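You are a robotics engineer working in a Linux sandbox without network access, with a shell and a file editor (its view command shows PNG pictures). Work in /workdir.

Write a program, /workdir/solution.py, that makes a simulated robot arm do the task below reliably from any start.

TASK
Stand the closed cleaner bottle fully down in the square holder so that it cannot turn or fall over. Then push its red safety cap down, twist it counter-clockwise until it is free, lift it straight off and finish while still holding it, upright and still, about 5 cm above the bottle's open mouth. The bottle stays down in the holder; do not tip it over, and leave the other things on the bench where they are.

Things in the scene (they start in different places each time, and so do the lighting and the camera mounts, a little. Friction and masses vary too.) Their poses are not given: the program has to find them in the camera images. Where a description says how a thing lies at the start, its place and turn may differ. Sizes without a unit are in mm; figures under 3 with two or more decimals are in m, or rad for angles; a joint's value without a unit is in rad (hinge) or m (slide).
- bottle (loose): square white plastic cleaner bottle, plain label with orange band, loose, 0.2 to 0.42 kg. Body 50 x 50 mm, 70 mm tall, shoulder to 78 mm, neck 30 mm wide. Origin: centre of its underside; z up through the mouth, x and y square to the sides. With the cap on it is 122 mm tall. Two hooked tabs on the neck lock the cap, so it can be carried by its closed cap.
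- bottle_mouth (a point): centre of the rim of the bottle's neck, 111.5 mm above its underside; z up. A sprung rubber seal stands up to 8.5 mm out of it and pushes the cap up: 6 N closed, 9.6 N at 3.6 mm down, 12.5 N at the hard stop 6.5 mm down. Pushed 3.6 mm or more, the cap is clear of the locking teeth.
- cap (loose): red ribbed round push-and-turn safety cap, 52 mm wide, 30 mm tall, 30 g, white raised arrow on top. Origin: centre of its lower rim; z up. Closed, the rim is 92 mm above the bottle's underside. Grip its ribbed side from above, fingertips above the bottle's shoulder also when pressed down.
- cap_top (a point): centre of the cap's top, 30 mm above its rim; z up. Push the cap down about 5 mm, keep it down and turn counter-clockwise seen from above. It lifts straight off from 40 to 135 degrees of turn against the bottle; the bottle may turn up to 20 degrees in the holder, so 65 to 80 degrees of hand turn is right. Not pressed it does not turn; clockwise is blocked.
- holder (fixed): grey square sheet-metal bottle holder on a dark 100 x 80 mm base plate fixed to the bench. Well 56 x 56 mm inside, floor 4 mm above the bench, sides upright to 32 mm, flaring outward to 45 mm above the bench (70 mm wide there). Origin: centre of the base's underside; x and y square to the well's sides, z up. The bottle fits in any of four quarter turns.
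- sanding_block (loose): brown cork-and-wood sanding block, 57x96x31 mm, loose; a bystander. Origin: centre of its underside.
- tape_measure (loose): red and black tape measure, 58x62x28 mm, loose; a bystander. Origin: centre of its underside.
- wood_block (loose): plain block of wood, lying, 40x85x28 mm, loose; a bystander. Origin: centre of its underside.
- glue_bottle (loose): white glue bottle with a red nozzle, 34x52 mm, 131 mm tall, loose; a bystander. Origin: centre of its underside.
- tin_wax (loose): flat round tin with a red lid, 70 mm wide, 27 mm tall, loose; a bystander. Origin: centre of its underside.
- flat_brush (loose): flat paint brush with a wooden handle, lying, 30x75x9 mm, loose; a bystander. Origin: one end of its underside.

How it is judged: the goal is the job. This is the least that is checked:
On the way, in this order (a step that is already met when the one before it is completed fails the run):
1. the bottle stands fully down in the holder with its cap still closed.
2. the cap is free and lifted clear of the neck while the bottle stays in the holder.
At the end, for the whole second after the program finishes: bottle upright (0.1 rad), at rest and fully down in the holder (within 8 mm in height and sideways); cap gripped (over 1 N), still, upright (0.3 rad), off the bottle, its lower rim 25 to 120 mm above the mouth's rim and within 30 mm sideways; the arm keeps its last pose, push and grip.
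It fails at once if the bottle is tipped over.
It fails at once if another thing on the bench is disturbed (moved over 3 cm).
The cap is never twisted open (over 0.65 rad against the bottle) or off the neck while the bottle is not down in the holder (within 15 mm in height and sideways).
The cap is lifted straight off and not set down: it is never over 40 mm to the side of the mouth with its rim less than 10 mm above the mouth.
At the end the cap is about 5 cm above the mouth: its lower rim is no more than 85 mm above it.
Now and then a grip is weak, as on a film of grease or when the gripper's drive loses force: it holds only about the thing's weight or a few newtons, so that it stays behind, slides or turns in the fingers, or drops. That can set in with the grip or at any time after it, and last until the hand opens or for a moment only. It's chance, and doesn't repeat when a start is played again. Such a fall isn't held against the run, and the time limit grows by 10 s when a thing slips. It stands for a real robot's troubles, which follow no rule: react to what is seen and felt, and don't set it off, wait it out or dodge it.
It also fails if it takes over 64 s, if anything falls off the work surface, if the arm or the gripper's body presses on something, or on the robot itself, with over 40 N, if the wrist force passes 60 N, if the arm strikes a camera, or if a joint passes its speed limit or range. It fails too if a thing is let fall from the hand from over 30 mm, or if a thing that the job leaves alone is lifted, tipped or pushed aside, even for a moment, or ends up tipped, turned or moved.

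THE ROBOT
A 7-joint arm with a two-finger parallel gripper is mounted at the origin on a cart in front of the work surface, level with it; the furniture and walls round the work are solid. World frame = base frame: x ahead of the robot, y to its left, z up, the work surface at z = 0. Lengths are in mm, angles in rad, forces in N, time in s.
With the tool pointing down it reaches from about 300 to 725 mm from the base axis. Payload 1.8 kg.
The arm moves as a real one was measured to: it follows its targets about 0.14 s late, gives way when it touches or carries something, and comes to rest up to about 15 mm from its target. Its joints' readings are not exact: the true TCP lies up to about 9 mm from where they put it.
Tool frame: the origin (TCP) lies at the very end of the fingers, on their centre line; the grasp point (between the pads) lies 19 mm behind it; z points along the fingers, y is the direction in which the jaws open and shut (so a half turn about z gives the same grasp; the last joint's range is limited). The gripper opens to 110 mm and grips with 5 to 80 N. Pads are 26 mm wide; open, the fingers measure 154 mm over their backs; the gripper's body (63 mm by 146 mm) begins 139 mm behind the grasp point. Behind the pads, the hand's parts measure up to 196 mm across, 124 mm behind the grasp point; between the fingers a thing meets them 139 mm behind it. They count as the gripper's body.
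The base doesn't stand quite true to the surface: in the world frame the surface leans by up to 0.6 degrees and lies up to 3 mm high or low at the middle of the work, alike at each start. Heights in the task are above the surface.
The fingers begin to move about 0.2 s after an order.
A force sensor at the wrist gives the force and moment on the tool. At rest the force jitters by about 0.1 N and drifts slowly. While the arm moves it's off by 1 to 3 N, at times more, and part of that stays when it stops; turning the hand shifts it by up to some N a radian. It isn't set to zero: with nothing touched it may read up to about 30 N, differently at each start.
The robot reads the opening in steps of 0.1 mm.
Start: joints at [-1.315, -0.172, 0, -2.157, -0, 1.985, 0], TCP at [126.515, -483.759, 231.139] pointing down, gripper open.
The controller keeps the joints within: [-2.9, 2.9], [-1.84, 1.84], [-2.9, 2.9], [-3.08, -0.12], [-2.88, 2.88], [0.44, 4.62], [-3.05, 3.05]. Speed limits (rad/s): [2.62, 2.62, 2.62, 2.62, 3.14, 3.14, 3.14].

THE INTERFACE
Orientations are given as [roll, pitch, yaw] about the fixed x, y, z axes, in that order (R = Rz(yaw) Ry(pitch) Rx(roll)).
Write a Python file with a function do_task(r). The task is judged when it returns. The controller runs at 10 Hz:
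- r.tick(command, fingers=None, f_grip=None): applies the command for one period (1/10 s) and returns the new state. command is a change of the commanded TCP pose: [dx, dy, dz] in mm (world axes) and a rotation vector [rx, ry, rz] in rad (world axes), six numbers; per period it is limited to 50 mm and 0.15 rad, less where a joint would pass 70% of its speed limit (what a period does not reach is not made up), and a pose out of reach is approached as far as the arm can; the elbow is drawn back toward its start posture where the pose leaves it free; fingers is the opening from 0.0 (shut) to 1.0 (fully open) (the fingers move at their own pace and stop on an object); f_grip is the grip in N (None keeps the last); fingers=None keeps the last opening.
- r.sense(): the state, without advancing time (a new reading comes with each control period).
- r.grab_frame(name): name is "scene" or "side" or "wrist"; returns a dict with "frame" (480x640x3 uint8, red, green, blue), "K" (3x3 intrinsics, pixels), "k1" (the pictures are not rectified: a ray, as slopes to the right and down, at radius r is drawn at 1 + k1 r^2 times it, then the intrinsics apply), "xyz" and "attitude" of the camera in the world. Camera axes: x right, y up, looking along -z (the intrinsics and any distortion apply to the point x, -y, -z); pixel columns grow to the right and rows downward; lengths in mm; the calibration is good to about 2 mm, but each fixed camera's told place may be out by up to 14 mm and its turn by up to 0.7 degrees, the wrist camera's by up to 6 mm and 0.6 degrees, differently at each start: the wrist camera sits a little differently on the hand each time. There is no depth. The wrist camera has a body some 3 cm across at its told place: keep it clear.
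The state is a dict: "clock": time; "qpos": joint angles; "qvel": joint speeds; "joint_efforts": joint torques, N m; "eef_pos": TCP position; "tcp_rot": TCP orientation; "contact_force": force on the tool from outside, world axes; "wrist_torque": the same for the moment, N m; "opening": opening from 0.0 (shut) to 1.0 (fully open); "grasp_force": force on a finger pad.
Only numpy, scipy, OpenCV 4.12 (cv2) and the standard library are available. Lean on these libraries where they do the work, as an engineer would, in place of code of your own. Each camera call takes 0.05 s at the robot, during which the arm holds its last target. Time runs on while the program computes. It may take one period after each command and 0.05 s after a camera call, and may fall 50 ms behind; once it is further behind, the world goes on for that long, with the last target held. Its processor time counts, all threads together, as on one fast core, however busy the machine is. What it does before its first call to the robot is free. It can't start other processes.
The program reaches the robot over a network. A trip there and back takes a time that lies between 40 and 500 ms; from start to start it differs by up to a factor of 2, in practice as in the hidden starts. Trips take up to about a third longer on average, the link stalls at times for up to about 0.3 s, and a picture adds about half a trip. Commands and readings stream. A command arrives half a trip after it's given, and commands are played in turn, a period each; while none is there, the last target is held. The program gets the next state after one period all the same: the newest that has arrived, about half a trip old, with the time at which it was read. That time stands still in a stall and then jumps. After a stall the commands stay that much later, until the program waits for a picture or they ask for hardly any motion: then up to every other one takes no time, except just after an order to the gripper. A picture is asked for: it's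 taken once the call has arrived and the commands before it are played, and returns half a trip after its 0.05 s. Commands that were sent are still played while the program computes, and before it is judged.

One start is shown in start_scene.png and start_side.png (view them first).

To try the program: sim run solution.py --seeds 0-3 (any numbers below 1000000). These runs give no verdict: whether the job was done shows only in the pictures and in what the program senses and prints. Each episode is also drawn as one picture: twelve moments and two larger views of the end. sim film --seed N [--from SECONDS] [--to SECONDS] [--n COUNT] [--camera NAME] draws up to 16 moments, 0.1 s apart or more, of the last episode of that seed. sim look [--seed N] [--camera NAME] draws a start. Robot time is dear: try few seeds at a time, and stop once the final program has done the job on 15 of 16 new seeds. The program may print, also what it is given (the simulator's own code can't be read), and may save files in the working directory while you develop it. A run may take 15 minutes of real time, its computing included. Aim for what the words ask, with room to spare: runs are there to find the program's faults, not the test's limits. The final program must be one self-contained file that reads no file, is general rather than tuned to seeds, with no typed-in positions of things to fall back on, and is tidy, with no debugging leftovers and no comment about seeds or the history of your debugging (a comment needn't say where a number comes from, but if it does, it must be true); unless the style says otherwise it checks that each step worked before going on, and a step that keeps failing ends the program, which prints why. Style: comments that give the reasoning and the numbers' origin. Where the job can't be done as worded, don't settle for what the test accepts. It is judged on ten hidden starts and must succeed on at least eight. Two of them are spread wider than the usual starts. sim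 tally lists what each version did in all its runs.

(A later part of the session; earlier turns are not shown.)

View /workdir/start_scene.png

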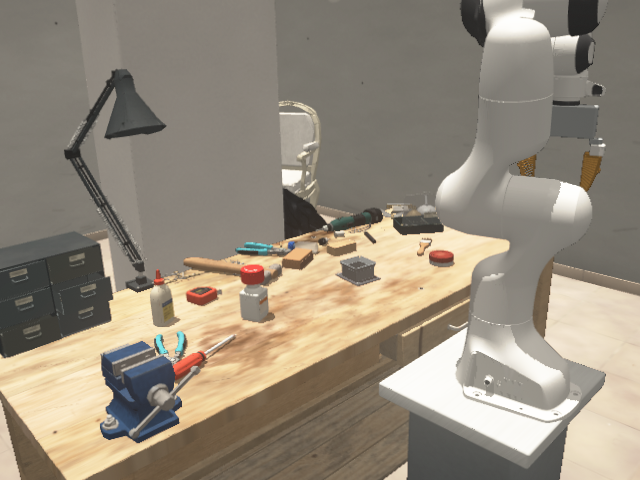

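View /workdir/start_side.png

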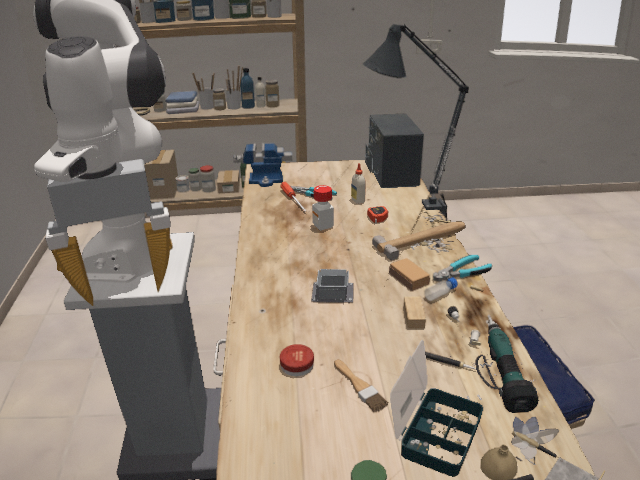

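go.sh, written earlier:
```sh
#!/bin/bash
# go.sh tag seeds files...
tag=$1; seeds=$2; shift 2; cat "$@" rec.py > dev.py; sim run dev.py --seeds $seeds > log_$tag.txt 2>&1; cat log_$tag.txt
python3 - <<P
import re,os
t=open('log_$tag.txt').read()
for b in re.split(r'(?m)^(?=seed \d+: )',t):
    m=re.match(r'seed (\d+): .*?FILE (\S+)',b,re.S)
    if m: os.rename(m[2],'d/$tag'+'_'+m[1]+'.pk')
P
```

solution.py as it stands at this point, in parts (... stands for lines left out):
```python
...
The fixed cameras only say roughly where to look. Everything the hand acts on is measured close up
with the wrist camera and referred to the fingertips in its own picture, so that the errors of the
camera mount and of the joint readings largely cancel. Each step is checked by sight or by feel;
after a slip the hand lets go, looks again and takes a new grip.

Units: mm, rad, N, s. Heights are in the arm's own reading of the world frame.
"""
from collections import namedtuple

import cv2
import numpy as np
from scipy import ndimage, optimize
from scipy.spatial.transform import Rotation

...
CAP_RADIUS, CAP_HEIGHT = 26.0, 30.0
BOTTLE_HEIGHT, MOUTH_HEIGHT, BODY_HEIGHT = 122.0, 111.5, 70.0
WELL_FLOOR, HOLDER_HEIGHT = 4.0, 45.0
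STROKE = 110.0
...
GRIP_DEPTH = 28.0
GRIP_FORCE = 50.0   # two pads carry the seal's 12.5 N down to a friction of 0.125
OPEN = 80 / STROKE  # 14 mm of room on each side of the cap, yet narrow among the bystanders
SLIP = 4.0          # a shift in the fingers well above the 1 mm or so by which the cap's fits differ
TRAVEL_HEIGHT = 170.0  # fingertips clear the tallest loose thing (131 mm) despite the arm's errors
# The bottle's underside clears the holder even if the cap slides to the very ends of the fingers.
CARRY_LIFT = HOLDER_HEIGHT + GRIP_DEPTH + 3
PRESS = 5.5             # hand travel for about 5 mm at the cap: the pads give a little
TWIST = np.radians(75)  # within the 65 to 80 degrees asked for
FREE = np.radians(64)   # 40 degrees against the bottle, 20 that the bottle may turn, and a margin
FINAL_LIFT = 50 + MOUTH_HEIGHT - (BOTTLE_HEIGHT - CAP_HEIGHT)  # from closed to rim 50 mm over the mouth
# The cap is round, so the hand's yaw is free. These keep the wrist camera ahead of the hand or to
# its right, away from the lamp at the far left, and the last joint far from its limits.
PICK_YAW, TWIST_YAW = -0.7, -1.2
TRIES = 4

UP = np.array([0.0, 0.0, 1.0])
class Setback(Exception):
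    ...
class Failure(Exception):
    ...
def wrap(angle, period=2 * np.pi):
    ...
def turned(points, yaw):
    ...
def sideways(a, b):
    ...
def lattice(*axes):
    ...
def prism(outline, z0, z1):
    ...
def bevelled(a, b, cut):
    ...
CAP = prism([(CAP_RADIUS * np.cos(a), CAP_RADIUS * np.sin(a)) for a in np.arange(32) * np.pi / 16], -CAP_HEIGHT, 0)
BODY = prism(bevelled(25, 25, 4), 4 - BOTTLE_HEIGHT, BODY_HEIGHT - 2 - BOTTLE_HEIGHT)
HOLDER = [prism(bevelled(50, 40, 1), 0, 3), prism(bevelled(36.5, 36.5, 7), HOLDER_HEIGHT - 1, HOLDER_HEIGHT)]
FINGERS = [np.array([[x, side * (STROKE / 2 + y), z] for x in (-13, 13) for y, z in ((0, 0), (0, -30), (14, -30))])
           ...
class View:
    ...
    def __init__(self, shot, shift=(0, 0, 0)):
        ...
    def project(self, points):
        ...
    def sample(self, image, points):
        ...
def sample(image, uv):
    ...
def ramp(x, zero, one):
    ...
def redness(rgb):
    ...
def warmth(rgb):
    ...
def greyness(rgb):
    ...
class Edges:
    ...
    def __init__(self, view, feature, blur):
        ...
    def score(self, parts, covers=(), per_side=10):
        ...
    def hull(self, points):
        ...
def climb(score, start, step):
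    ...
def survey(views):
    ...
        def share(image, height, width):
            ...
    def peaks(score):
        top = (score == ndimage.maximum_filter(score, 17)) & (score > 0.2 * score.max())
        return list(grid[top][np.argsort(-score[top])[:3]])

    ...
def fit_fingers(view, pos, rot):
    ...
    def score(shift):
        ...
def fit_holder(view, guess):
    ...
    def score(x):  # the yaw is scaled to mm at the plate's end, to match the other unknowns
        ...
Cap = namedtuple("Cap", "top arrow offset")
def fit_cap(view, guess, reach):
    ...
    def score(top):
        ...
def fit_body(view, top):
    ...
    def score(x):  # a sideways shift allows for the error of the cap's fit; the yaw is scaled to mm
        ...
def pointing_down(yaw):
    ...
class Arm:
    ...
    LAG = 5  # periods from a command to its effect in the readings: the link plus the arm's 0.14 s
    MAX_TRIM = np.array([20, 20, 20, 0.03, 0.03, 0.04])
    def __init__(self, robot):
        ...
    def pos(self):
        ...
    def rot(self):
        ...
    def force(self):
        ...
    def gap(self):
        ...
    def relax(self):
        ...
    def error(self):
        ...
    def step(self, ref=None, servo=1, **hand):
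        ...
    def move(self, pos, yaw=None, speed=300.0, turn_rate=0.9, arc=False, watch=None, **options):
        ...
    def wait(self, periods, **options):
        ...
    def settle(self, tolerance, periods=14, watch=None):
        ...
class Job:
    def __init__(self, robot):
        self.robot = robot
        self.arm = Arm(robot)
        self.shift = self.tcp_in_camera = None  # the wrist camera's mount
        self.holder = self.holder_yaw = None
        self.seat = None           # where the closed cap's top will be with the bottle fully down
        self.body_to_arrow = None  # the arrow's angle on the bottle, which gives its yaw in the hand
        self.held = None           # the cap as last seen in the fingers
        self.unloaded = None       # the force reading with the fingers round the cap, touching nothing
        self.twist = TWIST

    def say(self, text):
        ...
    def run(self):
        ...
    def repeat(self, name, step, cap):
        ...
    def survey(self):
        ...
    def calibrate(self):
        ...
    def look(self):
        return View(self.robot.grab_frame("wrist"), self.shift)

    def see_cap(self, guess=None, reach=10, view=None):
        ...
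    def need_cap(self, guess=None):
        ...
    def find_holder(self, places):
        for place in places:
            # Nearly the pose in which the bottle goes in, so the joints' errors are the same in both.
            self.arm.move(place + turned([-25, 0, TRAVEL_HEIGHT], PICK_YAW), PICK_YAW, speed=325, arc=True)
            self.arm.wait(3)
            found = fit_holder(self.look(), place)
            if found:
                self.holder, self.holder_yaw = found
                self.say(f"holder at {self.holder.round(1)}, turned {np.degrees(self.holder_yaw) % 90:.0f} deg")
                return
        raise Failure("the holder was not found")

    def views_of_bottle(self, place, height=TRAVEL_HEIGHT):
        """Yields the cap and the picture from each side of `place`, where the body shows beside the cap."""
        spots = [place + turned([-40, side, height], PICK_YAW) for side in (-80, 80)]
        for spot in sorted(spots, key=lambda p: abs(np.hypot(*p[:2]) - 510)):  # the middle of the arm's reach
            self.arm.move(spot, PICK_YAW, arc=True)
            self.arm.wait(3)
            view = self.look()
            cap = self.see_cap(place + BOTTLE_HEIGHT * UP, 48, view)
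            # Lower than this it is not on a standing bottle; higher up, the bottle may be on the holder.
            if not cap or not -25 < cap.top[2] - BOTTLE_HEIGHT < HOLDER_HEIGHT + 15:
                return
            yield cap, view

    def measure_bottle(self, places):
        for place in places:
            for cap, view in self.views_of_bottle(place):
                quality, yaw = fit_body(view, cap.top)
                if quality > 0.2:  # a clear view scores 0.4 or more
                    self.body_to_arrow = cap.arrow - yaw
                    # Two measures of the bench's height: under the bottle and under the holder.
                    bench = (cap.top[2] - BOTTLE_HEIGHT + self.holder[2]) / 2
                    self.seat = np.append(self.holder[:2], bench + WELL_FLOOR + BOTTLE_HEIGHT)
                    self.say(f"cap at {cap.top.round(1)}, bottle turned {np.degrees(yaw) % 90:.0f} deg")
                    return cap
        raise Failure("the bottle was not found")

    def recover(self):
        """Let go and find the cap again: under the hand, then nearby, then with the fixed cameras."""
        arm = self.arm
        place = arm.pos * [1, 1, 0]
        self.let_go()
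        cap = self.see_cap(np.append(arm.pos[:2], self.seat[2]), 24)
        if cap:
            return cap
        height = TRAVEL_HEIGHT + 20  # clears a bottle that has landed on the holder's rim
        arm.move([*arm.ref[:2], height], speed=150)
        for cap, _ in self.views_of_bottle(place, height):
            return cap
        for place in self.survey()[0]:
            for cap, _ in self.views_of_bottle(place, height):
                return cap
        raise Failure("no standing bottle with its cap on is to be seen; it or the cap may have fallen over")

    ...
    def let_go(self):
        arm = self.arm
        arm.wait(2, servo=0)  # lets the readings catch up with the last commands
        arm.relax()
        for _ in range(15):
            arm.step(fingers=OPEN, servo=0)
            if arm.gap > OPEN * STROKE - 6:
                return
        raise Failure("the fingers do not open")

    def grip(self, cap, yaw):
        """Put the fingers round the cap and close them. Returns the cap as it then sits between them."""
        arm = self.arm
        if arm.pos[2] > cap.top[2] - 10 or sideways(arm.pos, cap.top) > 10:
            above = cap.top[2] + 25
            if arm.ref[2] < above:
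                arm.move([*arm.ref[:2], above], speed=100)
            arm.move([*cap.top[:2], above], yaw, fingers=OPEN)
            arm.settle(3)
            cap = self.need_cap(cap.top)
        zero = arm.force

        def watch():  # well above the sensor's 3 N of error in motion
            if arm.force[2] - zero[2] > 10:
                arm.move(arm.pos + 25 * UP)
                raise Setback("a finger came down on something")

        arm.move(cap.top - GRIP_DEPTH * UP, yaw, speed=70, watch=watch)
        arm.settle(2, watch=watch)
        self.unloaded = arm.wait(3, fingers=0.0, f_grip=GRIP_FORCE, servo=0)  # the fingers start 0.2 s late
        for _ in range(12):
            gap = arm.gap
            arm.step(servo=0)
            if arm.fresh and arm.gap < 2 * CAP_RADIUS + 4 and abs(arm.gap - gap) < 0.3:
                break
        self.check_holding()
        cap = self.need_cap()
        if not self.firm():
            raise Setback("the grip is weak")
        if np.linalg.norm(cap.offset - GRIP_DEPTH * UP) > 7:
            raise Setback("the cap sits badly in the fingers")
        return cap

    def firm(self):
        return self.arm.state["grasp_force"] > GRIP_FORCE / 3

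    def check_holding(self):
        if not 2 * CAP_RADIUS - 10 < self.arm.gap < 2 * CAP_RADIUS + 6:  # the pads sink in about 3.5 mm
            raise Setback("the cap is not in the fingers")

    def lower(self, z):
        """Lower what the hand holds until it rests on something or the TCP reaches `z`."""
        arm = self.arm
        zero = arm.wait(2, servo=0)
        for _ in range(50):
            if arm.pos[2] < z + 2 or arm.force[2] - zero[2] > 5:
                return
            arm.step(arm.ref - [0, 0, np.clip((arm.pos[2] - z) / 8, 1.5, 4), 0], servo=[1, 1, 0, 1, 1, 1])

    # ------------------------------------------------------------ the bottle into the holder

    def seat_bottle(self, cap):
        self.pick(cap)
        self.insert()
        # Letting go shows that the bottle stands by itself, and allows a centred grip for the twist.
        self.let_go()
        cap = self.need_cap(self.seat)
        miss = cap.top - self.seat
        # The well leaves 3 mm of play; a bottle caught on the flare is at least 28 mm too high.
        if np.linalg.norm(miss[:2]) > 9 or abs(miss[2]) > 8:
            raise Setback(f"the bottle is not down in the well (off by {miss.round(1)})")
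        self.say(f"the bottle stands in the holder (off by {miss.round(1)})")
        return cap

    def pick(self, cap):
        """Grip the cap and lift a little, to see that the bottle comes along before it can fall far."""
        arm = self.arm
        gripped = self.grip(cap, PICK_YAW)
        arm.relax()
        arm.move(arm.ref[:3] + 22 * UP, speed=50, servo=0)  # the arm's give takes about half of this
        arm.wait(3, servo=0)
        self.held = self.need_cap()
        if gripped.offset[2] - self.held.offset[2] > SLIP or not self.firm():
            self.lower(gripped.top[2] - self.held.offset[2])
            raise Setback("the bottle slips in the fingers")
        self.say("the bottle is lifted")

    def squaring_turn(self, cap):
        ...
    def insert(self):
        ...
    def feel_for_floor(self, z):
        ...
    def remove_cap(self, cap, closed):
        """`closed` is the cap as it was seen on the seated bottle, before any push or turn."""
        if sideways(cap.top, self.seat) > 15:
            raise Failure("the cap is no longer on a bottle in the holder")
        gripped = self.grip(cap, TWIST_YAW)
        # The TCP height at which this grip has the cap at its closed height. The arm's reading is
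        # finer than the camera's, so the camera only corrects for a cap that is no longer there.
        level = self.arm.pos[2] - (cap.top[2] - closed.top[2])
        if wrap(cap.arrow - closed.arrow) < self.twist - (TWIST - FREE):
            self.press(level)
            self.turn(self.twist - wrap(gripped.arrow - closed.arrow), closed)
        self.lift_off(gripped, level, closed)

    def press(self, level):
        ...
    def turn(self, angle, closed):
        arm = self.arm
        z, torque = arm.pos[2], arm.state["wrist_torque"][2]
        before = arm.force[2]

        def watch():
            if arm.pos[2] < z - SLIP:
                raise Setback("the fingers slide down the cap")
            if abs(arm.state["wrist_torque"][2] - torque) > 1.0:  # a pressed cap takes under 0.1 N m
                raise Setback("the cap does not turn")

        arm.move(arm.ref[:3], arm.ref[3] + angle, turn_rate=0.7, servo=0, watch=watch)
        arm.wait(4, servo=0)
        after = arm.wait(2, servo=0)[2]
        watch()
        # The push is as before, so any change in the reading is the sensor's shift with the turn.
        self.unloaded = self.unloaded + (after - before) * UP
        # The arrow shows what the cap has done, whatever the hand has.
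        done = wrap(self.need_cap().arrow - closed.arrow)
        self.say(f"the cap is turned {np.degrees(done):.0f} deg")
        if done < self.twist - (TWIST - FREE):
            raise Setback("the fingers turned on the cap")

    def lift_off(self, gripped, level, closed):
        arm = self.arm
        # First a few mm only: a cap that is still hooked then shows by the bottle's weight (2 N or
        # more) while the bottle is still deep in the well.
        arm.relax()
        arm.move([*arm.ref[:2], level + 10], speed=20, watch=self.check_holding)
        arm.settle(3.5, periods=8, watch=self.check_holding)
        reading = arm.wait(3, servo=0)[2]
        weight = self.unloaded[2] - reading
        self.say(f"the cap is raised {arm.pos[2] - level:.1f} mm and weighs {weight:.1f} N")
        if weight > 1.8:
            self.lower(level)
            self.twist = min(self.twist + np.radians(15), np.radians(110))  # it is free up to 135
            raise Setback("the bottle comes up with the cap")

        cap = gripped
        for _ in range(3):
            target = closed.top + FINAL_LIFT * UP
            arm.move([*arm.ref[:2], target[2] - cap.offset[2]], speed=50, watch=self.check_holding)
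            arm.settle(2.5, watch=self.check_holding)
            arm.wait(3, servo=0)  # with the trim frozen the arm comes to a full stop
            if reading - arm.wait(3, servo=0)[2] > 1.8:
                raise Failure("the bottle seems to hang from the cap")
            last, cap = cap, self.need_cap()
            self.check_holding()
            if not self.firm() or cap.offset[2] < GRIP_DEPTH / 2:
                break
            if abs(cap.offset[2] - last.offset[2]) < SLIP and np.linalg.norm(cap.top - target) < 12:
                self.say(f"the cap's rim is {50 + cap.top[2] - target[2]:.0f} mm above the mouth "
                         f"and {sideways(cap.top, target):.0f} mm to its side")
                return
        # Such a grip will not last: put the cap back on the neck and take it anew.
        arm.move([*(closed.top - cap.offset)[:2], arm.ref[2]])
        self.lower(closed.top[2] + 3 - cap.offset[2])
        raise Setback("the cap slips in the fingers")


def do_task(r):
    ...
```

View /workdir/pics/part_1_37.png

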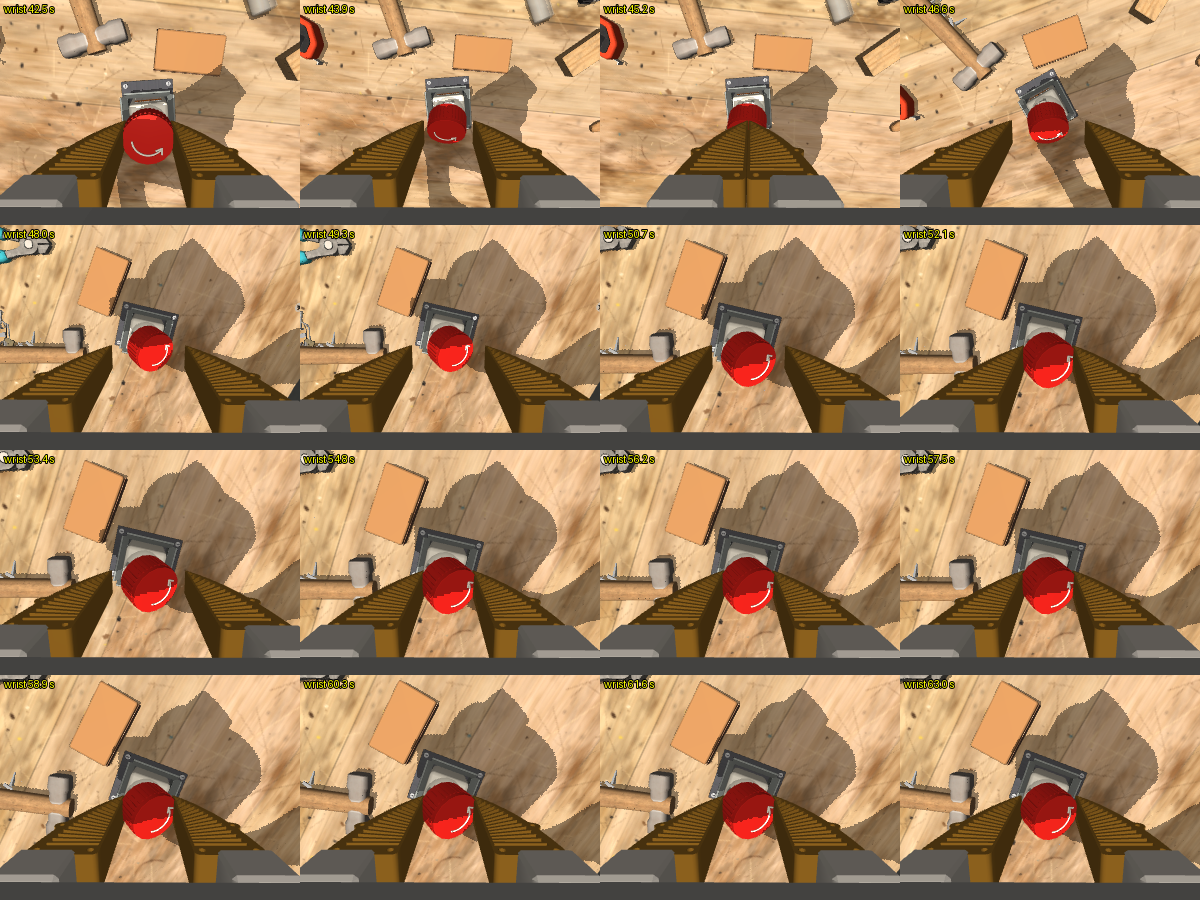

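```bash
cd /workdir; python3 - <<'E'
s=open('solution.py').read()
def rep(a,b):
    global s
    assert s.count(a)==1,a
    s=s.replace(a,b)
rep('''        top = (score == ndimage.maximum_filter(score, 17))''','''        score = score * (np.linalg.norm(grid, axis=-1) < 750)  # the arm's reach plus the cameras' error
        top = (score == ndimage.maximum_filter(score, 17))''')
rep('''        return View(self.robot.grab_frame("wrist"), self.shift)
''','''        view = View(self.robot.grab_frame("wrist"), self.shift)
        self.arm.state = self.robot.sense()
        return view
''')
rep('''        for place in places:
            # Nearly the pose in which the bottle goes in, so the joints' errors are the same in both.
            self.arm.move(place + turned([-25, 0, TRAVEL_HEIGHT], PICK_YAW), PICK_YAW, speed=325, arc=True)
''','''        # Look from nearly the pose in which the bottle goes in, so that the joints' errors are the
        # same in both. The second look puts the holder on another part of the lens.
        for place, side in itertools.product(places, (0, -70)):
            self.arm.move(place + turned([-25, side, TRAVEL_HEIGHT], PICK_YAW), PICK_YAW, speed=325, arc=True)
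''')
rep("from collections","import itertools\nfrom collections")
rep('''            if not cap or not -25 < cap.top[2] - BOTTLE_HEIGHT < HOLDER_HEIGHT + 15:
                return
            yield cap, view
''','''            if cap and -25 < cap.top[2] - BOTTLE_HEIGHT < HOLDER_HEIGHT + 15:
                yield cap, view
''')
rep('''        """Let go and find the cap again: under the hand, then nearby, then with the fixed cameras."""
        arm = self.arm
        place = arm.pos * [1, 1, 0]
        self.let_go()
''','''        """Let go and find the cap again: under the hand, then nearby, then with the fixed cameras."""
        arm = self.arm
        place = arm.pos * [1, 1, 0]
        if CAP_RADIUS < arm.gap < OPEN * STROKE - 6 and arm.state["grasp_force"] > 0:
            self.set_down()  # never open the hand on something that it holds in the air
        self.let_go()
''')
rep('''    def lower(self, z):
        """Lower what the hand holds until it rests on something or the TCP reaches `z`."""
        arm = self.arm
        zero = arm.wait(2, servo=0)
        for _ in range(50):
''','''    def set_down(self):
        """Lower what the hand holds until it rests on something or is at the height it stands at."""
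        arm = self.arm
        z = self.seat[2] - GRIP_DEPTH
        if arm.pos[2] < z + 2:
            return
        zero = arm.wait(2, servo=0)
        for _ in range(50):
''')
rep('''            self.lower(gripped.top[2] - self.held.offset[2])
''','')
rep('''            self.lower(level)
''','')
rep('''        # Such a grip will not last: put the cap back on the neck and take it anew.
        arm.move([*(closed.top - cap.offset)[:2], arm.ref[2]])
        self.lower(closed.top[2] + 3 - cap.offset[2])
''','''        # Such a grip will not last. The cap is over the neck, to be put back on it and taken anew.
''')
rep('''        before = arm.force[2]

''','''
''')
rep('''        arm.wait(4, servo=0)
        after = arm.wait(2, servo=0)[2]
        watch()
        # The push is as before, so any change in the reading is the sensor's shift with the turn.
        self.unloaded = self.unloaded + (after - before) * UP
''','''        arm.wait(4, servo=0)
        watch()
''')
rep('''        if sideways(cap.top, self.seat) > 15:
            raise Failure("the cap is no longer on a bottle in the holder")
''','''        if sideways(cap.top, self.seat) > OFF_AXIS:
            raise Failure("the cap has fallen and lies askew on the neck or beside it")
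''')
rep('''        if wrap(cap.arrow - closed.arrow) < self.twist - (TWIST - FREE):
''','''        if not self.freed and wrap(cap.arrow - closed.arrow) < self.twist - TWIST_SHORTFALL:
''')
rep("if done < self.twist - (TWIST - FREE):","if done < self.twist - TWIST_SHORTFALL:")
rep("FREE = np.radians(64)   # 40 degrees against the bottle, 20 that the bottle may turn, and a margin\n",
    "TWIST_SHORTFALL = np.radians(10)  # leaves 65: the 40 needed, the 20 that the bottle may turn, and 5\nOFF_AXIS = 9.0          # the well's 3 mm of play each way (4.2 diagonally) plus the errors of two fits\n")
rep('''        # The well leaves 3 mm of play; a bottle caught on the flare is at least 28 mm too high.
        if np.linalg.norm(miss[:2]) > 9 or abs(miss[2]) > 8:''','''        # A bottle caught on the flare would be at least 28 mm too high.
        if sideways(cap.top, self.seat) > OFF_AXIS or abs(miss[2]) > 8:''')
rep('''            raise Setback("the bottle comes up with the cap")
''','''            raise Setback("the bottle comes up with the cap")
        self.freed = arm.pos[2] - level > 3 and self.firm()
''')
rep('''        self.twist = TWIST
''','''        self.twist = TWIST
        self.freed = False         # once the cap has come up alone it needs no more pushing or turning
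''')
rep("self.unloaded = arm.wait(3, fingers=0.0","self.unloaded = arm.wait(2, fingers=0.0")
rep('''        for _ in range(12):
            gap = arm.gap''','''        for _ in range(15):
            gap = arm.gap''')
rep('''        if weight > 1.8:
''','''        if weight > HANGING:
''')
rep("[2] > 1.8:\n                raise Failure","[2] > HANGING:\n                raise Failure")
rep("TRIES = 4\n","HANGING = 1.6  # between the cap's weight alone (0.3 N) and with the lightest bottle (2 N or more)\nTRIES = 4\n")
rep('''        # First a few mm only: a cap that is still hooked then shows by the bottle's weight (2 N or
        # more) while the bottle is still deep in the well.''','''        # First a few mm only: a cap that is still hooked then shows by the bottle's weight while the
        # bottle is still deep in the well.''')
open('solution.py','w').write(s)
E
grep -n "freed" solution.py
cat > inj2.py <<'E'

_lo=Job.lift_off; _n=[]
def _lift(self,*a):
    if not _n: _n.append(1); self.arm.step(f_grip=5,servo=0) if False else None
    return _lo(self,*a)
_say=Job.say; _m=[]
def _s(self,t):
    _say(self,t)
    if 'raised' in t and not _m: _m.append(1); print('   INJECT 5 N'); self.arm.step(f_grip=5,servo=0)
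Job.say=_s
E
./go.sh j 32 solution.py inj2.py | grep -v -e FILE -e drawn; ./go.sh e 16,19,20 solution.py | grep -v -e FILE
```

```text
430:        self.freed = False         # once the cap has come up alone it needs no more pushing or turning
686:        if not self.freed and wrap(cap.arrow - closed.arrow) < self.twist - TWIST_SHORTFALL:
738:        self.freed = arm.pos[2] - level > 3 and self.firm()
seed 32: ran (41.57 s, 0.49 s of it while the program computed)
  peaks (forces smoothed over 0.04 s; joint_speed as a share of its limit): {'wrist_N': 11.37, 'joint_speed': 0.4}
  printed:
      3.3 s  holder at [ 510.9 -113.9    3.4], turned 82 deg
      4.9 s  cap at [583.8  34.6 125.9], bottle turned 11 deg
     10.1 s  the bottle is lifted
     18.1 s  the bottle stands in the holder (off by [1.3 0.3 0. ])
     22.2 s  the cap is pressed 5.3 mm with 10.5 N
     24.8 s  the cap is turned 73 deg
     26.8 s  the cap is raised 8.0 mm and weighs 0.5 N
       INJECT 5 N
     29.4 s  taking the cap off: the cap slips in the fingers
     37.6 s  the cap is raised 7.5 mm and weighs 0.6 N
     40.1 s  the cap's rim is 50 mm above the mouth and 1 mm to its side
     40.1 s  done: the cap is held above the open bottle
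1 run
seed 16: ran (36.1 s, 0.17 s of it while the program computed)
  peaks (forces smoothed over 0.04 s; joint_speed as a share of its limit): {'wrist_N': 10.57, 'joint_speed': 0.32}
  printed:
      3.7 s  holder at [ 620.  -222.9    4.2], turned 84 deg
      5.9 s  cap at [579.5 145.3 125.2], bottle turned 89 deg
     12.6 s  the bottle is lifted
     21.9 s  the bottle stands in the holder (off by [-0.8  2.9  0.4])
     27.1 s  the cap is pressed 5.4 mm with 9.9 N
     29.8 s  the cap is turned 73 deg
     31.5 s  the cap is raised 7.9 mm and weighs 0.5 N
     34.7 s  the cap's rim is 49 mm above the mouth and 2 mm to its side
     34.7 s  done: the cap is held above the open bottle
seed 19: ran (33.29 s, 0.22 s of it while the program computed)
  peaks (forces smoothed over 0.04 s; joint_speed as a share of its limit): {'wrist_N': 10.72, 'joint_speed': 0.32}
  printed:
      3.0 s  holder at [ 406.3 -183.3    2.7], turned 72 deg
      5.1 s  cap at [528.9 186.9 126.1], bottle turned 1 deg
     11.3 s  the bottle is lifted
     20.7 s  the bottle stands in the holder (off by [ 0.6  1.6 -0.2])
     24.8 s  the cap is pressed 5.3 mm with 10.5 N
     27.4 s  the cap is turned 73 deg
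     29.3 s  the cap is raised 8.0 mm and weighs 0.5 N
     31.9 s  the cap's rim is 52 mm above the mouth and 1 mm to its side
     31.9 s  done: the cap is held above the open bottle
seed 20: ran (35.53 s, 0.47 s of it while the program computed)
  peaks (forces smoothed over 0.04 s; joint_speed as a share of its limit): {'wrist_N': 10.51, 'joint_speed': 0.31}
  printed:
      3.0 s  holder at [ 576.3 -385.     5.8], turned 1 deg
      6.2 s  cap at [416.8  97.7 124.5], bottle turned 25 deg
     12.4 s  the bottle is lifted
     22.9 s  the bottle stands in the holder (off by [-2.   1.7  0.5])
     27.1 s  the cap is pressed 5.3 mm with 10.6 N
     29.7 s  the cap is turned 73 deg
     31.7 s  the cap is raised 7.2 mm and weighs 0.2 N
     34.1 s  the cap's rim is 49 mm above the mouth and 3 mm to its side
     34.1 s  done: the cap is held above the open bottle
seed 16 drawn, picture: /workdir/pics/film_44_16.png
seed 19 drawn, picture: /workdir/pics/film_44_19.png
seed 20 drawn, picture: /workdir/pics/film_44_20.png
3 run
```

View /workdir/pics/film_44_20.png

```bash
cd /workdir; python3 - <<'E'
s=open('solution.py').read()
a='''        if weight > HANGING:
'''
assert s.count(a)==1
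s=s.replace(a,'''        self.freed = weight < HANGING
        if not self.freed:
''').replace('''        self.freed = arm.pos[2] - level > 3 and self.firm()
''','')
open('solution.py','w').write(s)
E
wc solution.py; sed -n '14,50p;420,800p' solution.py
```

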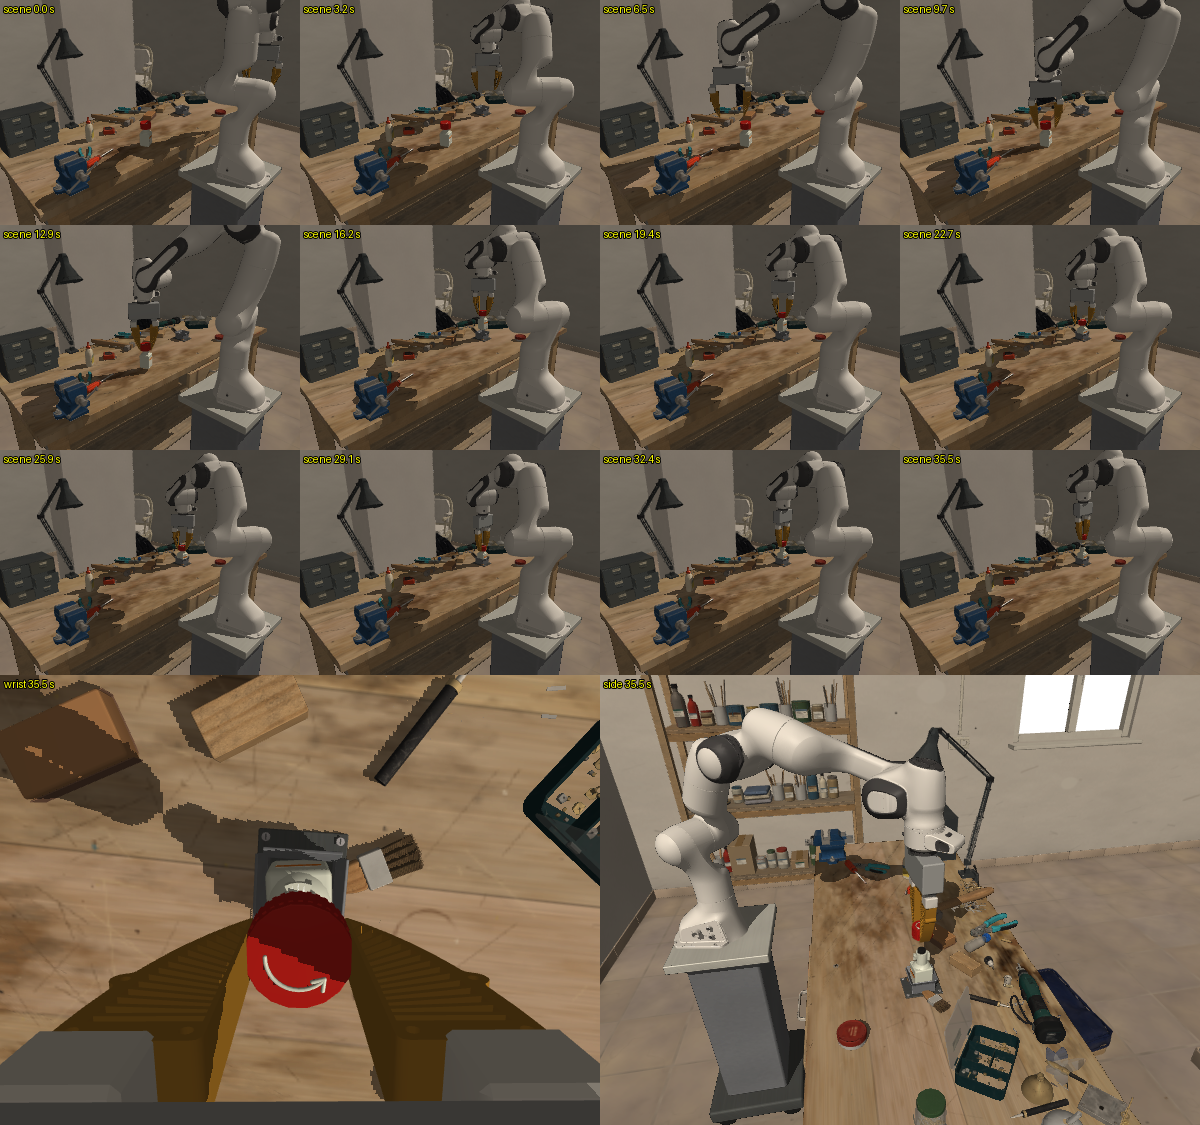

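```text
  764  4712 35376 solution.py
import numpy as np
from scipy import ndimage, optimize
from scipy.spatial.transform import Rotation

# Sizes from the task description.
CAP_RADIUS, CAP_HEIGHT = 26.0, 30.0
BOTTLE_HEIGHT, MOUTH_HEIGHT, BODY_HEIGHT = 122.0, 111.5, 70.0
WELL_FLOOR, HOLDER_HEIGHT = 4.0, 45.0
STROKE = 110.0

# Fingertips this far below the cap's top cover its side and, with the cap at its hard stop,
# are still 122 - 6.5 - 28 - 78 = 9.5 mm above the shoulder.
GRIP_DEPTH = 28.0
GRIP_FORCE = 50.0   # two pads carry the seal's 12.5 N down to a friction of 0.125
OPEN = 80 / STROKE  # 14 mm of room on each side of the cap, yet narrow among the bystanders
SLIP = 4.0          # a shift in the fingers well above the 1 mm or so by which the cap's fits differ
TRAVEL_HEIGHT = 170.0  # fingertips clear the tallest loose thing (131 mm) despite the arm's errors
# The bottle's underside clears the holder even if the cap slides to the very ends of the fingers.
CARRY_LIFT = HOLDER_HEIGHT + GRIP_DEPTH + 3
PRESS = 5.5             # hand travel for about 5 mm at the cap: the pads give a little
TWIST = np.radians(75)  # within the 65 to 80 degrees asked for
TWIST_SHORTFALL = np.radians(10)  # leaves 65: the 40 needed, the 20 that the bottle may turn, and 5
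OFF_AXIS = 9.0          # the well's 3 mm of play each way (4.2 diagonally) plus the errors of two fits
FINAL_LIFT = 50 + MOUTH_HEIGHT - (BOTTLE_HEIGHT - CAP_HEIGHT)  # from closed to rim 50 mm over the mouth
# The cap is round, so the hand's yaw is free. These keep the wrist camera ahead of the hand or to
# its right, away from the lamp at the far left, and the last joint far from its limits.
PICK_YAW, TWIST_YAW = -0.7, -1.2
HANGING = 1.6  # between the cap's weight alone (0.3 N) and with the lightest bottle (2 N or more)
TRIES = 4

UP = np.array([0.0, 0.0, 1.0])


class Setback(Exception):
    """A step did not work, but may be tried again."""


    def __init__(self, robot):
        self.robot = robot
        self.arm = Arm(robot)
        self.shift = self.tcp_in_camera = None  # the wrist camera's mount
        self.holder = self.holder_yaw = None
        self.seat = None           # where the closed cap's top will be with the bottle fully down
        self.body_to_arrow = None  # the arrow's angle on the bottle, which gives its yaw in the hand
        self.held = None           # the cap as last seen in the fingers
        self.unloaded = None       # the force reading with the fingers round the cap, touching nothing
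        self.twist = TWIST
        self.freed = False         # once the cap has come up alone it needs no more pushing or turning

    def say(self, text):
        print(f"{self.arm.state['clock']:5.1f} s  {text}")

    def run(self):
        bottles, holders = self.survey()
        self.calibrate()
        self.find_holder(holders)
        cap = self.measure_bottle(bottles)
        closed = self.repeat("standing the bottle in the holder", self.seat_bottle, cap)
        self.repeat("taking the cap off", lambda cap: self.remove_cap(cap, closed), closed)
        self.say("done: the cap is held above the open bottle")

    def repeat(self, name, step, cap):
        """Run `step` on the cap; after a setback let go, find the cap again and start the step anew."""
        for tries_left in reversed(range(TRIES)):
            try:
                return step(cap)
            except Setback as reason:
                self.say(f"{name}: {reason}")
                if not tries_left:
                    self.arm.relax()
                    self.arm.step()
                    raise Failure(f"{name} failed {TRIES} times; last, {reason}") from None
                cap = self.recover()

    # ------------------------------------------------------------ looking

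    def survey(self):
        return survey([View(self.robot.grab_frame(name)) for name in ("side", "scene")])

    def calibrate(self):
        """Refer the wrist camera to the fingers, at rest and fully open as they are at the start."""
        view = View(self.robot.grab_frame("wrist"))
        self.shift = fit_fingers(view, self.arm.pos, self.arm.rot)
        self.tcp_in_camera = (self.arm.pos - view.origin) @ view.R - self.shift

    def look(self):
        view = View(self.robot.grab_frame("wrist"), self.shift)
        self.arm.state = self.robot.sense()
        return view

    def see_cap(self, guess=None, reach=10, view=None):
        """The cap near `guess` (by default between the fingers), or None."""
        view = view or self.look()
        tcp = view.origin + view.R @ self.tcp_in_camera  # at the very moment of the picture
        found = fit_cap(view, tcp + GRIP_DEPTH * UP if guess is None else guess, reach)
        return found and Cap(*found, found[0] - tcp)

    def need_cap(self, guess=None):
        cap = self.see_cap(guess)
        if not cap:
            raise Setback("the cap is not where it should be")
        return cap

    def find_holder(self, places):
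        # Look from nearly the pose in which the bottle goes in, so that the joints' errors are the
        # same in both. The second look puts the holder on another part of the lens.
        for place, side in itertools.product(places, (0, -70)):
            self.arm.move(place + turned([-25, side, TRAVEL_HEIGHT], PICK_YAW), PICK_YAW, speed=325, arc=True)
            self.arm.wait(3)
            found = fit_holder(self.look(), place)
            if found:
                self.holder, self.holder_yaw = found
                self.say(f"holder at {self.holder.round(1)}, turned {np.degrees(self.holder_yaw) % 90:.0f} deg")
                return
        raise Failure("the holder was not found")

    def views_of_bottle(self, place, height=TRAVEL_HEIGHT):
        """Yields the cap and the picture from each side of `place`, where the body shows beside the cap."""
        spots = [place + turned([-40, side, height], PICK_YAW) for side in (-80, 80)]
        for spot in sorted(spots, key=lambda p: abs(np.hypot(*p[:2]) - 510)):  # the middle of the arm's reach
            self.arm.move(spot, PICK_YAW, arc=True)
            self.arm.wait(3)
            view = self.look()
            cap = self.see_cap(place + BOTTLE_HEIGHT * UP, 48, view)
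            # Lower than this it is not on a standing bottle; higher up, the bottle may be on the holder.
            if cap and -25 < cap.top[2] - BOTTLE_HEIGHT < HOLDER_HEIGHT + 15:
                yield cap, view

    def measure_bottle(self, places):
        for place in places:
            for cap, view in self.views_of_bottle(place):
                quality, yaw = fit_body(view, cap.top)
                if quality > 0.2:  # a clear view scores 0.4 or more
                    self.body_to_arrow = cap.arrow - yaw
                    # Two measures of the bench's height: under the bottle and under the holder.
                    bench = (cap.top[2] - BOTTLE_HEIGHT + self.holder[2]) / 2
                    self.seat = np.append(self.holder[:2], bench + WELL_FLOOR + BOTTLE_HEIGHT)
                    self.say(f"cap at {cap.top.round(1)}, bottle turned {np.degrees(yaw) % 90:.0f} deg")
                    return cap
        raise Failure("the bottle was not found")

    def recover(self):
        """Let go and find the cap again: under the hand, then nearby, then with the fixed cameras."""
        arm = self.arm
        place = arm.pos * [1, 1, 0]
        if CAP_RADIUS < arm.gap < OPEN * STROKE - 6 and arm.state["grasp_force"] > 0:
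            self.set_down()  # never open the hand on something that it holds in the air
        self.let_go()
        cap = self.see_cap(np.append(arm.pos[:2], self.seat[2]), 24)
        if cap:
            return cap
        height = TRAVEL_HEIGHT + 20  # clears a bottle that has landed on the holder's rim
        arm.move([*arm.ref[:2], height], speed=150)
        for cap, _ in self.views_of_bottle(place, height):
            return cap
        for place in self.survey()[0]:
            for cap, _ in self.views_of_bottle(place, height):
                return cap
        raise Failure("no standing bottle with its cap on is to be seen; it or the cap may have fallen over")

    # ------------------------------------------------------------ gripping

    def let_go(self):
        arm = self.arm
        arm.wait(2, servo=0)  # lets the readings catch up with the last commands
        arm.relax()
        for _ in range(15):
            arm.step(fingers=OPEN, servo=0)
            if arm.gap > OPEN * STROKE - 6:
                return
        raise Failure("the fingers do not open")

    def grip(self, cap, yaw):
        """Put the fingers round the cap and close them. Returns the cap as it then sits between them."""
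        arm = self.arm
        if arm.pos[2] > cap.top[2] - 10 or sideways(arm.pos, cap.top) > 10:
            above = cap.top[2] + 25
            if arm.ref[2] < above:
                arm.move([*arm.ref[:2], above], speed=100)
            arm.move([*cap.top[:2], above], yaw, fingers=OPEN)
            arm.settle(3)
            cap = self.need_cap(cap.top)
        zero = arm.force

        def watch():  # well above the sensor's 3 N of error in motion
            if arm.force[2] - zero[2] > 10:
                arm.move(arm.pos + 25 * UP)
                raise Setback("a finger came down on something")

        arm.move(cap.top - GRIP_DEPTH * UP, yaw, speed=70, watch=watch)
        arm.settle(2, watch=watch)
        self.unloaded = arm.wait(2, fingers=0.0, f_grip=GRIP_FORCE, servo=0)  # the fingers start 0.2 s late
        for _ in range(15):
            gap = arm.gap
            arm.step(servo=0)
            if arm.fresh and arm.gap < 2 * CAP_RADIUS + 4 and abs(arm.gap - gap) < 0.3:
                break
        self.check_holding()
        cap = self.need_cap()
        if not self.firm():
            raise Setback("the grip is weak")
        if np.linalg.norm(cap.offset - GRIP_DEPTH * UP) > 7:
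            raise Setback("the cap sits badly in the fingers")
        return cap

    def firm(self):
        return self.arm.state["grasp_force"] > GRIP_FORCE / 3

    def check_holding(self):
        if not 2 * CAP_RADIUS - 10 < self.arm.gap < 2 * CAP_RADIUS + 6:  # the pads sink in about 3.5 mm
            raise Setback("the cap is not in the fingers")

    def set_down(self):
        """Lower what the hand holds until it rests on something or is at the height it stands at."""
        arm = self.arm
        z = self.seat[2] - GRIP_DEPTH
        if arm.pos[2] < z + 2:
            return
        zero = arm.wait(2, servo=0)
        for _ in range(50):
            if arm.pos[2] < z + 2 or arm.force[2] - zero[2] > 5:
                return
            arm.step(arm.ref - [0, 0, np.clip((arm.pos[2] - z) / 8, 1.5, 4), 0], servo=[1, 1, 0, 1, 1, 1])

    # ------------------------------------------------------------ the bottle into the holder

    def seat_bottle(self, cap):
        self.pick(cap)
        self.insert()
        # Letting go shows that the bottle stands by itself, and allows a centred grip for the twist.
        self.let_go()
        cap = self.need_cap(self.seat)
        miss = cap.top - self.seat
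        # A bottle caught on the flare would be at least 28 mm too high.
        if sideways(cap.top, self.seat) > OFF_AXIS or abs(miss[2]) > 8:
            raise Setback(f"the bottle is not down in the well (off by {miss.round(1)})")
        self.say(f"the bottle stands in the holder (off by {miss.round(1)})")
        return cap

    def pick(self, cap):
        """Grip the cap and lift a little, to see that the bottle comes along before it can fall far."""
        arm = self.arm
        gripped = self.grip(cap, PICK_YAW)
        arm.relax()
        arm.move(arm.ref[:3] + 22 * UP, speed=50, servo=0)  # the arm's give takes about half of this
        arm.wait(3, servo=0)
        self.held = self.need_cap()
        if gripped.offset[2] - self.held.offset[2] > SLIP or not self.firm():
            raise Setback("the bottle slips in the fingers")
        self.say("the bottle is lifted")

    def squaring_turn(self, cap):
        return wrap(self.holder_yaw - (cap.arrow - self.body_to_arrow), np.pi / 2)

    def insert(self):
        arm = self.arm
        carry = self.seat[2] - WELL_FLOOR + CARRY_LIFT - GRIP_DEPTH
        arm.move([*arm.ref[:2], carry + 5], speed=100, watch=self.check_holding)  # 5 mm for the sag under load
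        arm.move([*(self.seat - self.held.offset)[:2], carry], arm.ref[3] + self.squaring_turn(self.held),
                 speed=200, watch=self.check_holding)
        for _ in range(3):
            arm.settle(2.5, watch=self.check_holding)
            # Aim by how the cap sits in the hand now: it may have slid or turned on the way.
            cap = self.need_cap()
            goal = self.seat - cap.offset
            arm.move([*goal[:2], arm.ref[2]], arm.state["tcp_rot"][2] + self.squaring_turn(cap))
            arm.move(goal + (HOLDER_HEIGHT + 6) * UP, speed=60, watch=self.check_holding)
            arm.settle(2, periods=10, watch=self.check_holding)
            if self.feel_for_floor(goal[2]):
                return
            self.say("the bottle caught on the holder; aiming again")
            arm.relax()
            arm.move([*goal[:2], carry], speed=80, watch=self.check_holding)
        raise Failure("the bottle keeps catching on the holder")

    def feel_for_floor(self, z):
        """Lower the bottle into the well. False if it is stopped well above the TCP height `z`."""
        arm = self.arm
        zero = arm.wait(2)
        for _ in range(70):
            self.check_holding()
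            push, left = arm.force - zero, arm.pos[2] - z
            # 5 N is more than the bottle weighs, so the floor has it; far past `z`, the fingers slide.
            if left < 8 and push[2] > 5 or left < -9:
                return True
            if push[2] > 12:
                break
            # Follow the flare's sideways push, beyond the sensor's noise. Slow down before the floor.
            give = 0.25 * (push[:2] - np.clip(push[:2], -2, 2))
            down = 0 if not arm.fresh else 4 if left > 24 and push[2] < 5 else 1.6
            arm.step(arm.ref + [*give, -down, 0], servo=[0, 0, 0, 1, 1, 0])
        return False

    # ------------------------------------------------------------ the cap off the bottle

    def remove_cap(self, cap, closed):
        """`closed` is the cap as it was seen on the seated bottle, before any push or turn."""
        if sideways(cap.top, self.seat) > OFF_AXIS:
            raise Failure("the cap has fallen and lies askew on the neck or beside it")
        gripped = self.grip(cap, TWIST_YAW)
        # The TCP height at which this grip has the cap at its closed height. The arm's reading is
        # finer than the camera's, so the camera only corrects for a cap that is no longer there.
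        level = self.arm.pos[2] - (cap.top[2] - closed.top[2])
        if not self.freed and wrap(cap.arrow - closed.arrow) < self.twist - TWIST_SHORTFALL:
            self.press(level)
            self.turn(self.twist - wrap(gripped.arrow - closed.arrow), closed)
        self.lift_off(gripped, level, closed)

    def press(self, level):
        arm = self.arm
        for _ in range(50):
            # Against the seal the hand follows about a third of what is commanded. Stopping 0.6 mm
            # early allows for the commands that are still under way.
            left = arm.pos[2] - (level - PRESS)
            if left < 0.6 or arm.force[2] - self.unloaded[2] > 16:  # 16 N: on the hard stop
                break
            arm.step(arm.ref - [0, 0, arm.fresh * np.clip(0.4 * left, 0.4, 1.8), 0], servo=0)
        arm.wait(2, servo=0)
        push = arm.wait(3, servo=0)[2] - self.unloaded[2]
        self.say(f"the cap is pressed {level - arm.pos[2]:.1f} mm with {push:.1f} N")
        if push < 8.5:  # 9.6 N clears the teeth, less 1 N for the sensor
            raise Setback("the fingers slide down the cap")

    def turn(self, angle, closed):
        arm = self.arm
        z, torque = arm.pos[2], arm.state["wrist_torque"][2]

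        def watch():
            if arm.pos[2] < z - SLIP:
                raise Setback("the fingers slide down the cap")
            if abs(arm.state["wrist_torque"][2] - torque) > 1.0:  # a pressed cap takes under 0.1 N m
                raise Setback("the cap does not turn")

        arm.move(arm.ref[:3], arm.ref[3] + angle, turn_rate=0.7, servo=0, watch=watch)
        arm.wait(4, servo=0)
        watch()
        # The arrow shows what the cap has done, whatever the hand has.
        done = wrap(self.need_cap().arrow - closed.arrow)
        self.say(f"the cap is turned {np.degrees(done):.0f} deg")
        if done < self.twist - TWIST_SHORTFALL:
            raise Setback("the fingers turned on the cap")

    def lift_off(self, gripped, level, closed):
        arm = self.arm
        # First a few mm only: a cap that is still hooked then shows by the bottle's weight while the
        # bottle is still deep in the well.
        arm.relax()
        arm.move([*arm.ref[:2], level + 10], speed=20, watch=self.check_holding)
        arm.settle(3.5, periods=8, watch=self.check_holding)
        reading = arm.wait(3, servo=0)[2]
        weight = self.unloaded[2] - reading
        self.say(f"the cap is raised {arm.pos[2] - level:.1f} mm and weighs {weight:.1f} N")
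        self.freed = weight < HANGING
        if not self.freed:
            self.twist = min(self.twist + np.radians(15), np.radians(110))  # it is free up to 135
            raise Setback("the bottle comes up with the cap")

        cap = gripped
        for _ in range(3):
            target = closed.top + FINAL_LIFT * UP
            arm.move([*arm.ref[:2], target[2] - cap.offset[2]], speed=50, watch=self.check_holding)
            arm.settle(2.5, watch=self.check_holding)
            arm.wait(3, servo=0)  # with the trim frozen the arm comes to a full stop
            if reading - arm.wait(3, servo=0)[2] > HANGING:
                raise Failure("the bottle seems to hang from the cap")
            last, cap = cap, self.need_cap()
            self.check_holding()
            if not self.firm() or cap.offset[2] < GRIP_DEPTH / 2:
                break
            if abs(cap.offset[2] - last.offset[2]) < SLIP and np.linalg.norm(cap.top - target) < 12:
                self.say(f"the cap's rim is {50 + cap.top[2] - target[2]:.0f} mm above the mouth "
                         f"and {sideways(cap.top, target):.0f} mm to its side")
                return
        # Such a grip will not last. The cap is over the neck, to be put back on it and taken anew.
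        raise Setback("the cap slips in the fingers")


def do_task(r):
    try:
        Job(r).run()
    except Failure as reason:
        print("Stopped:", reason)
```

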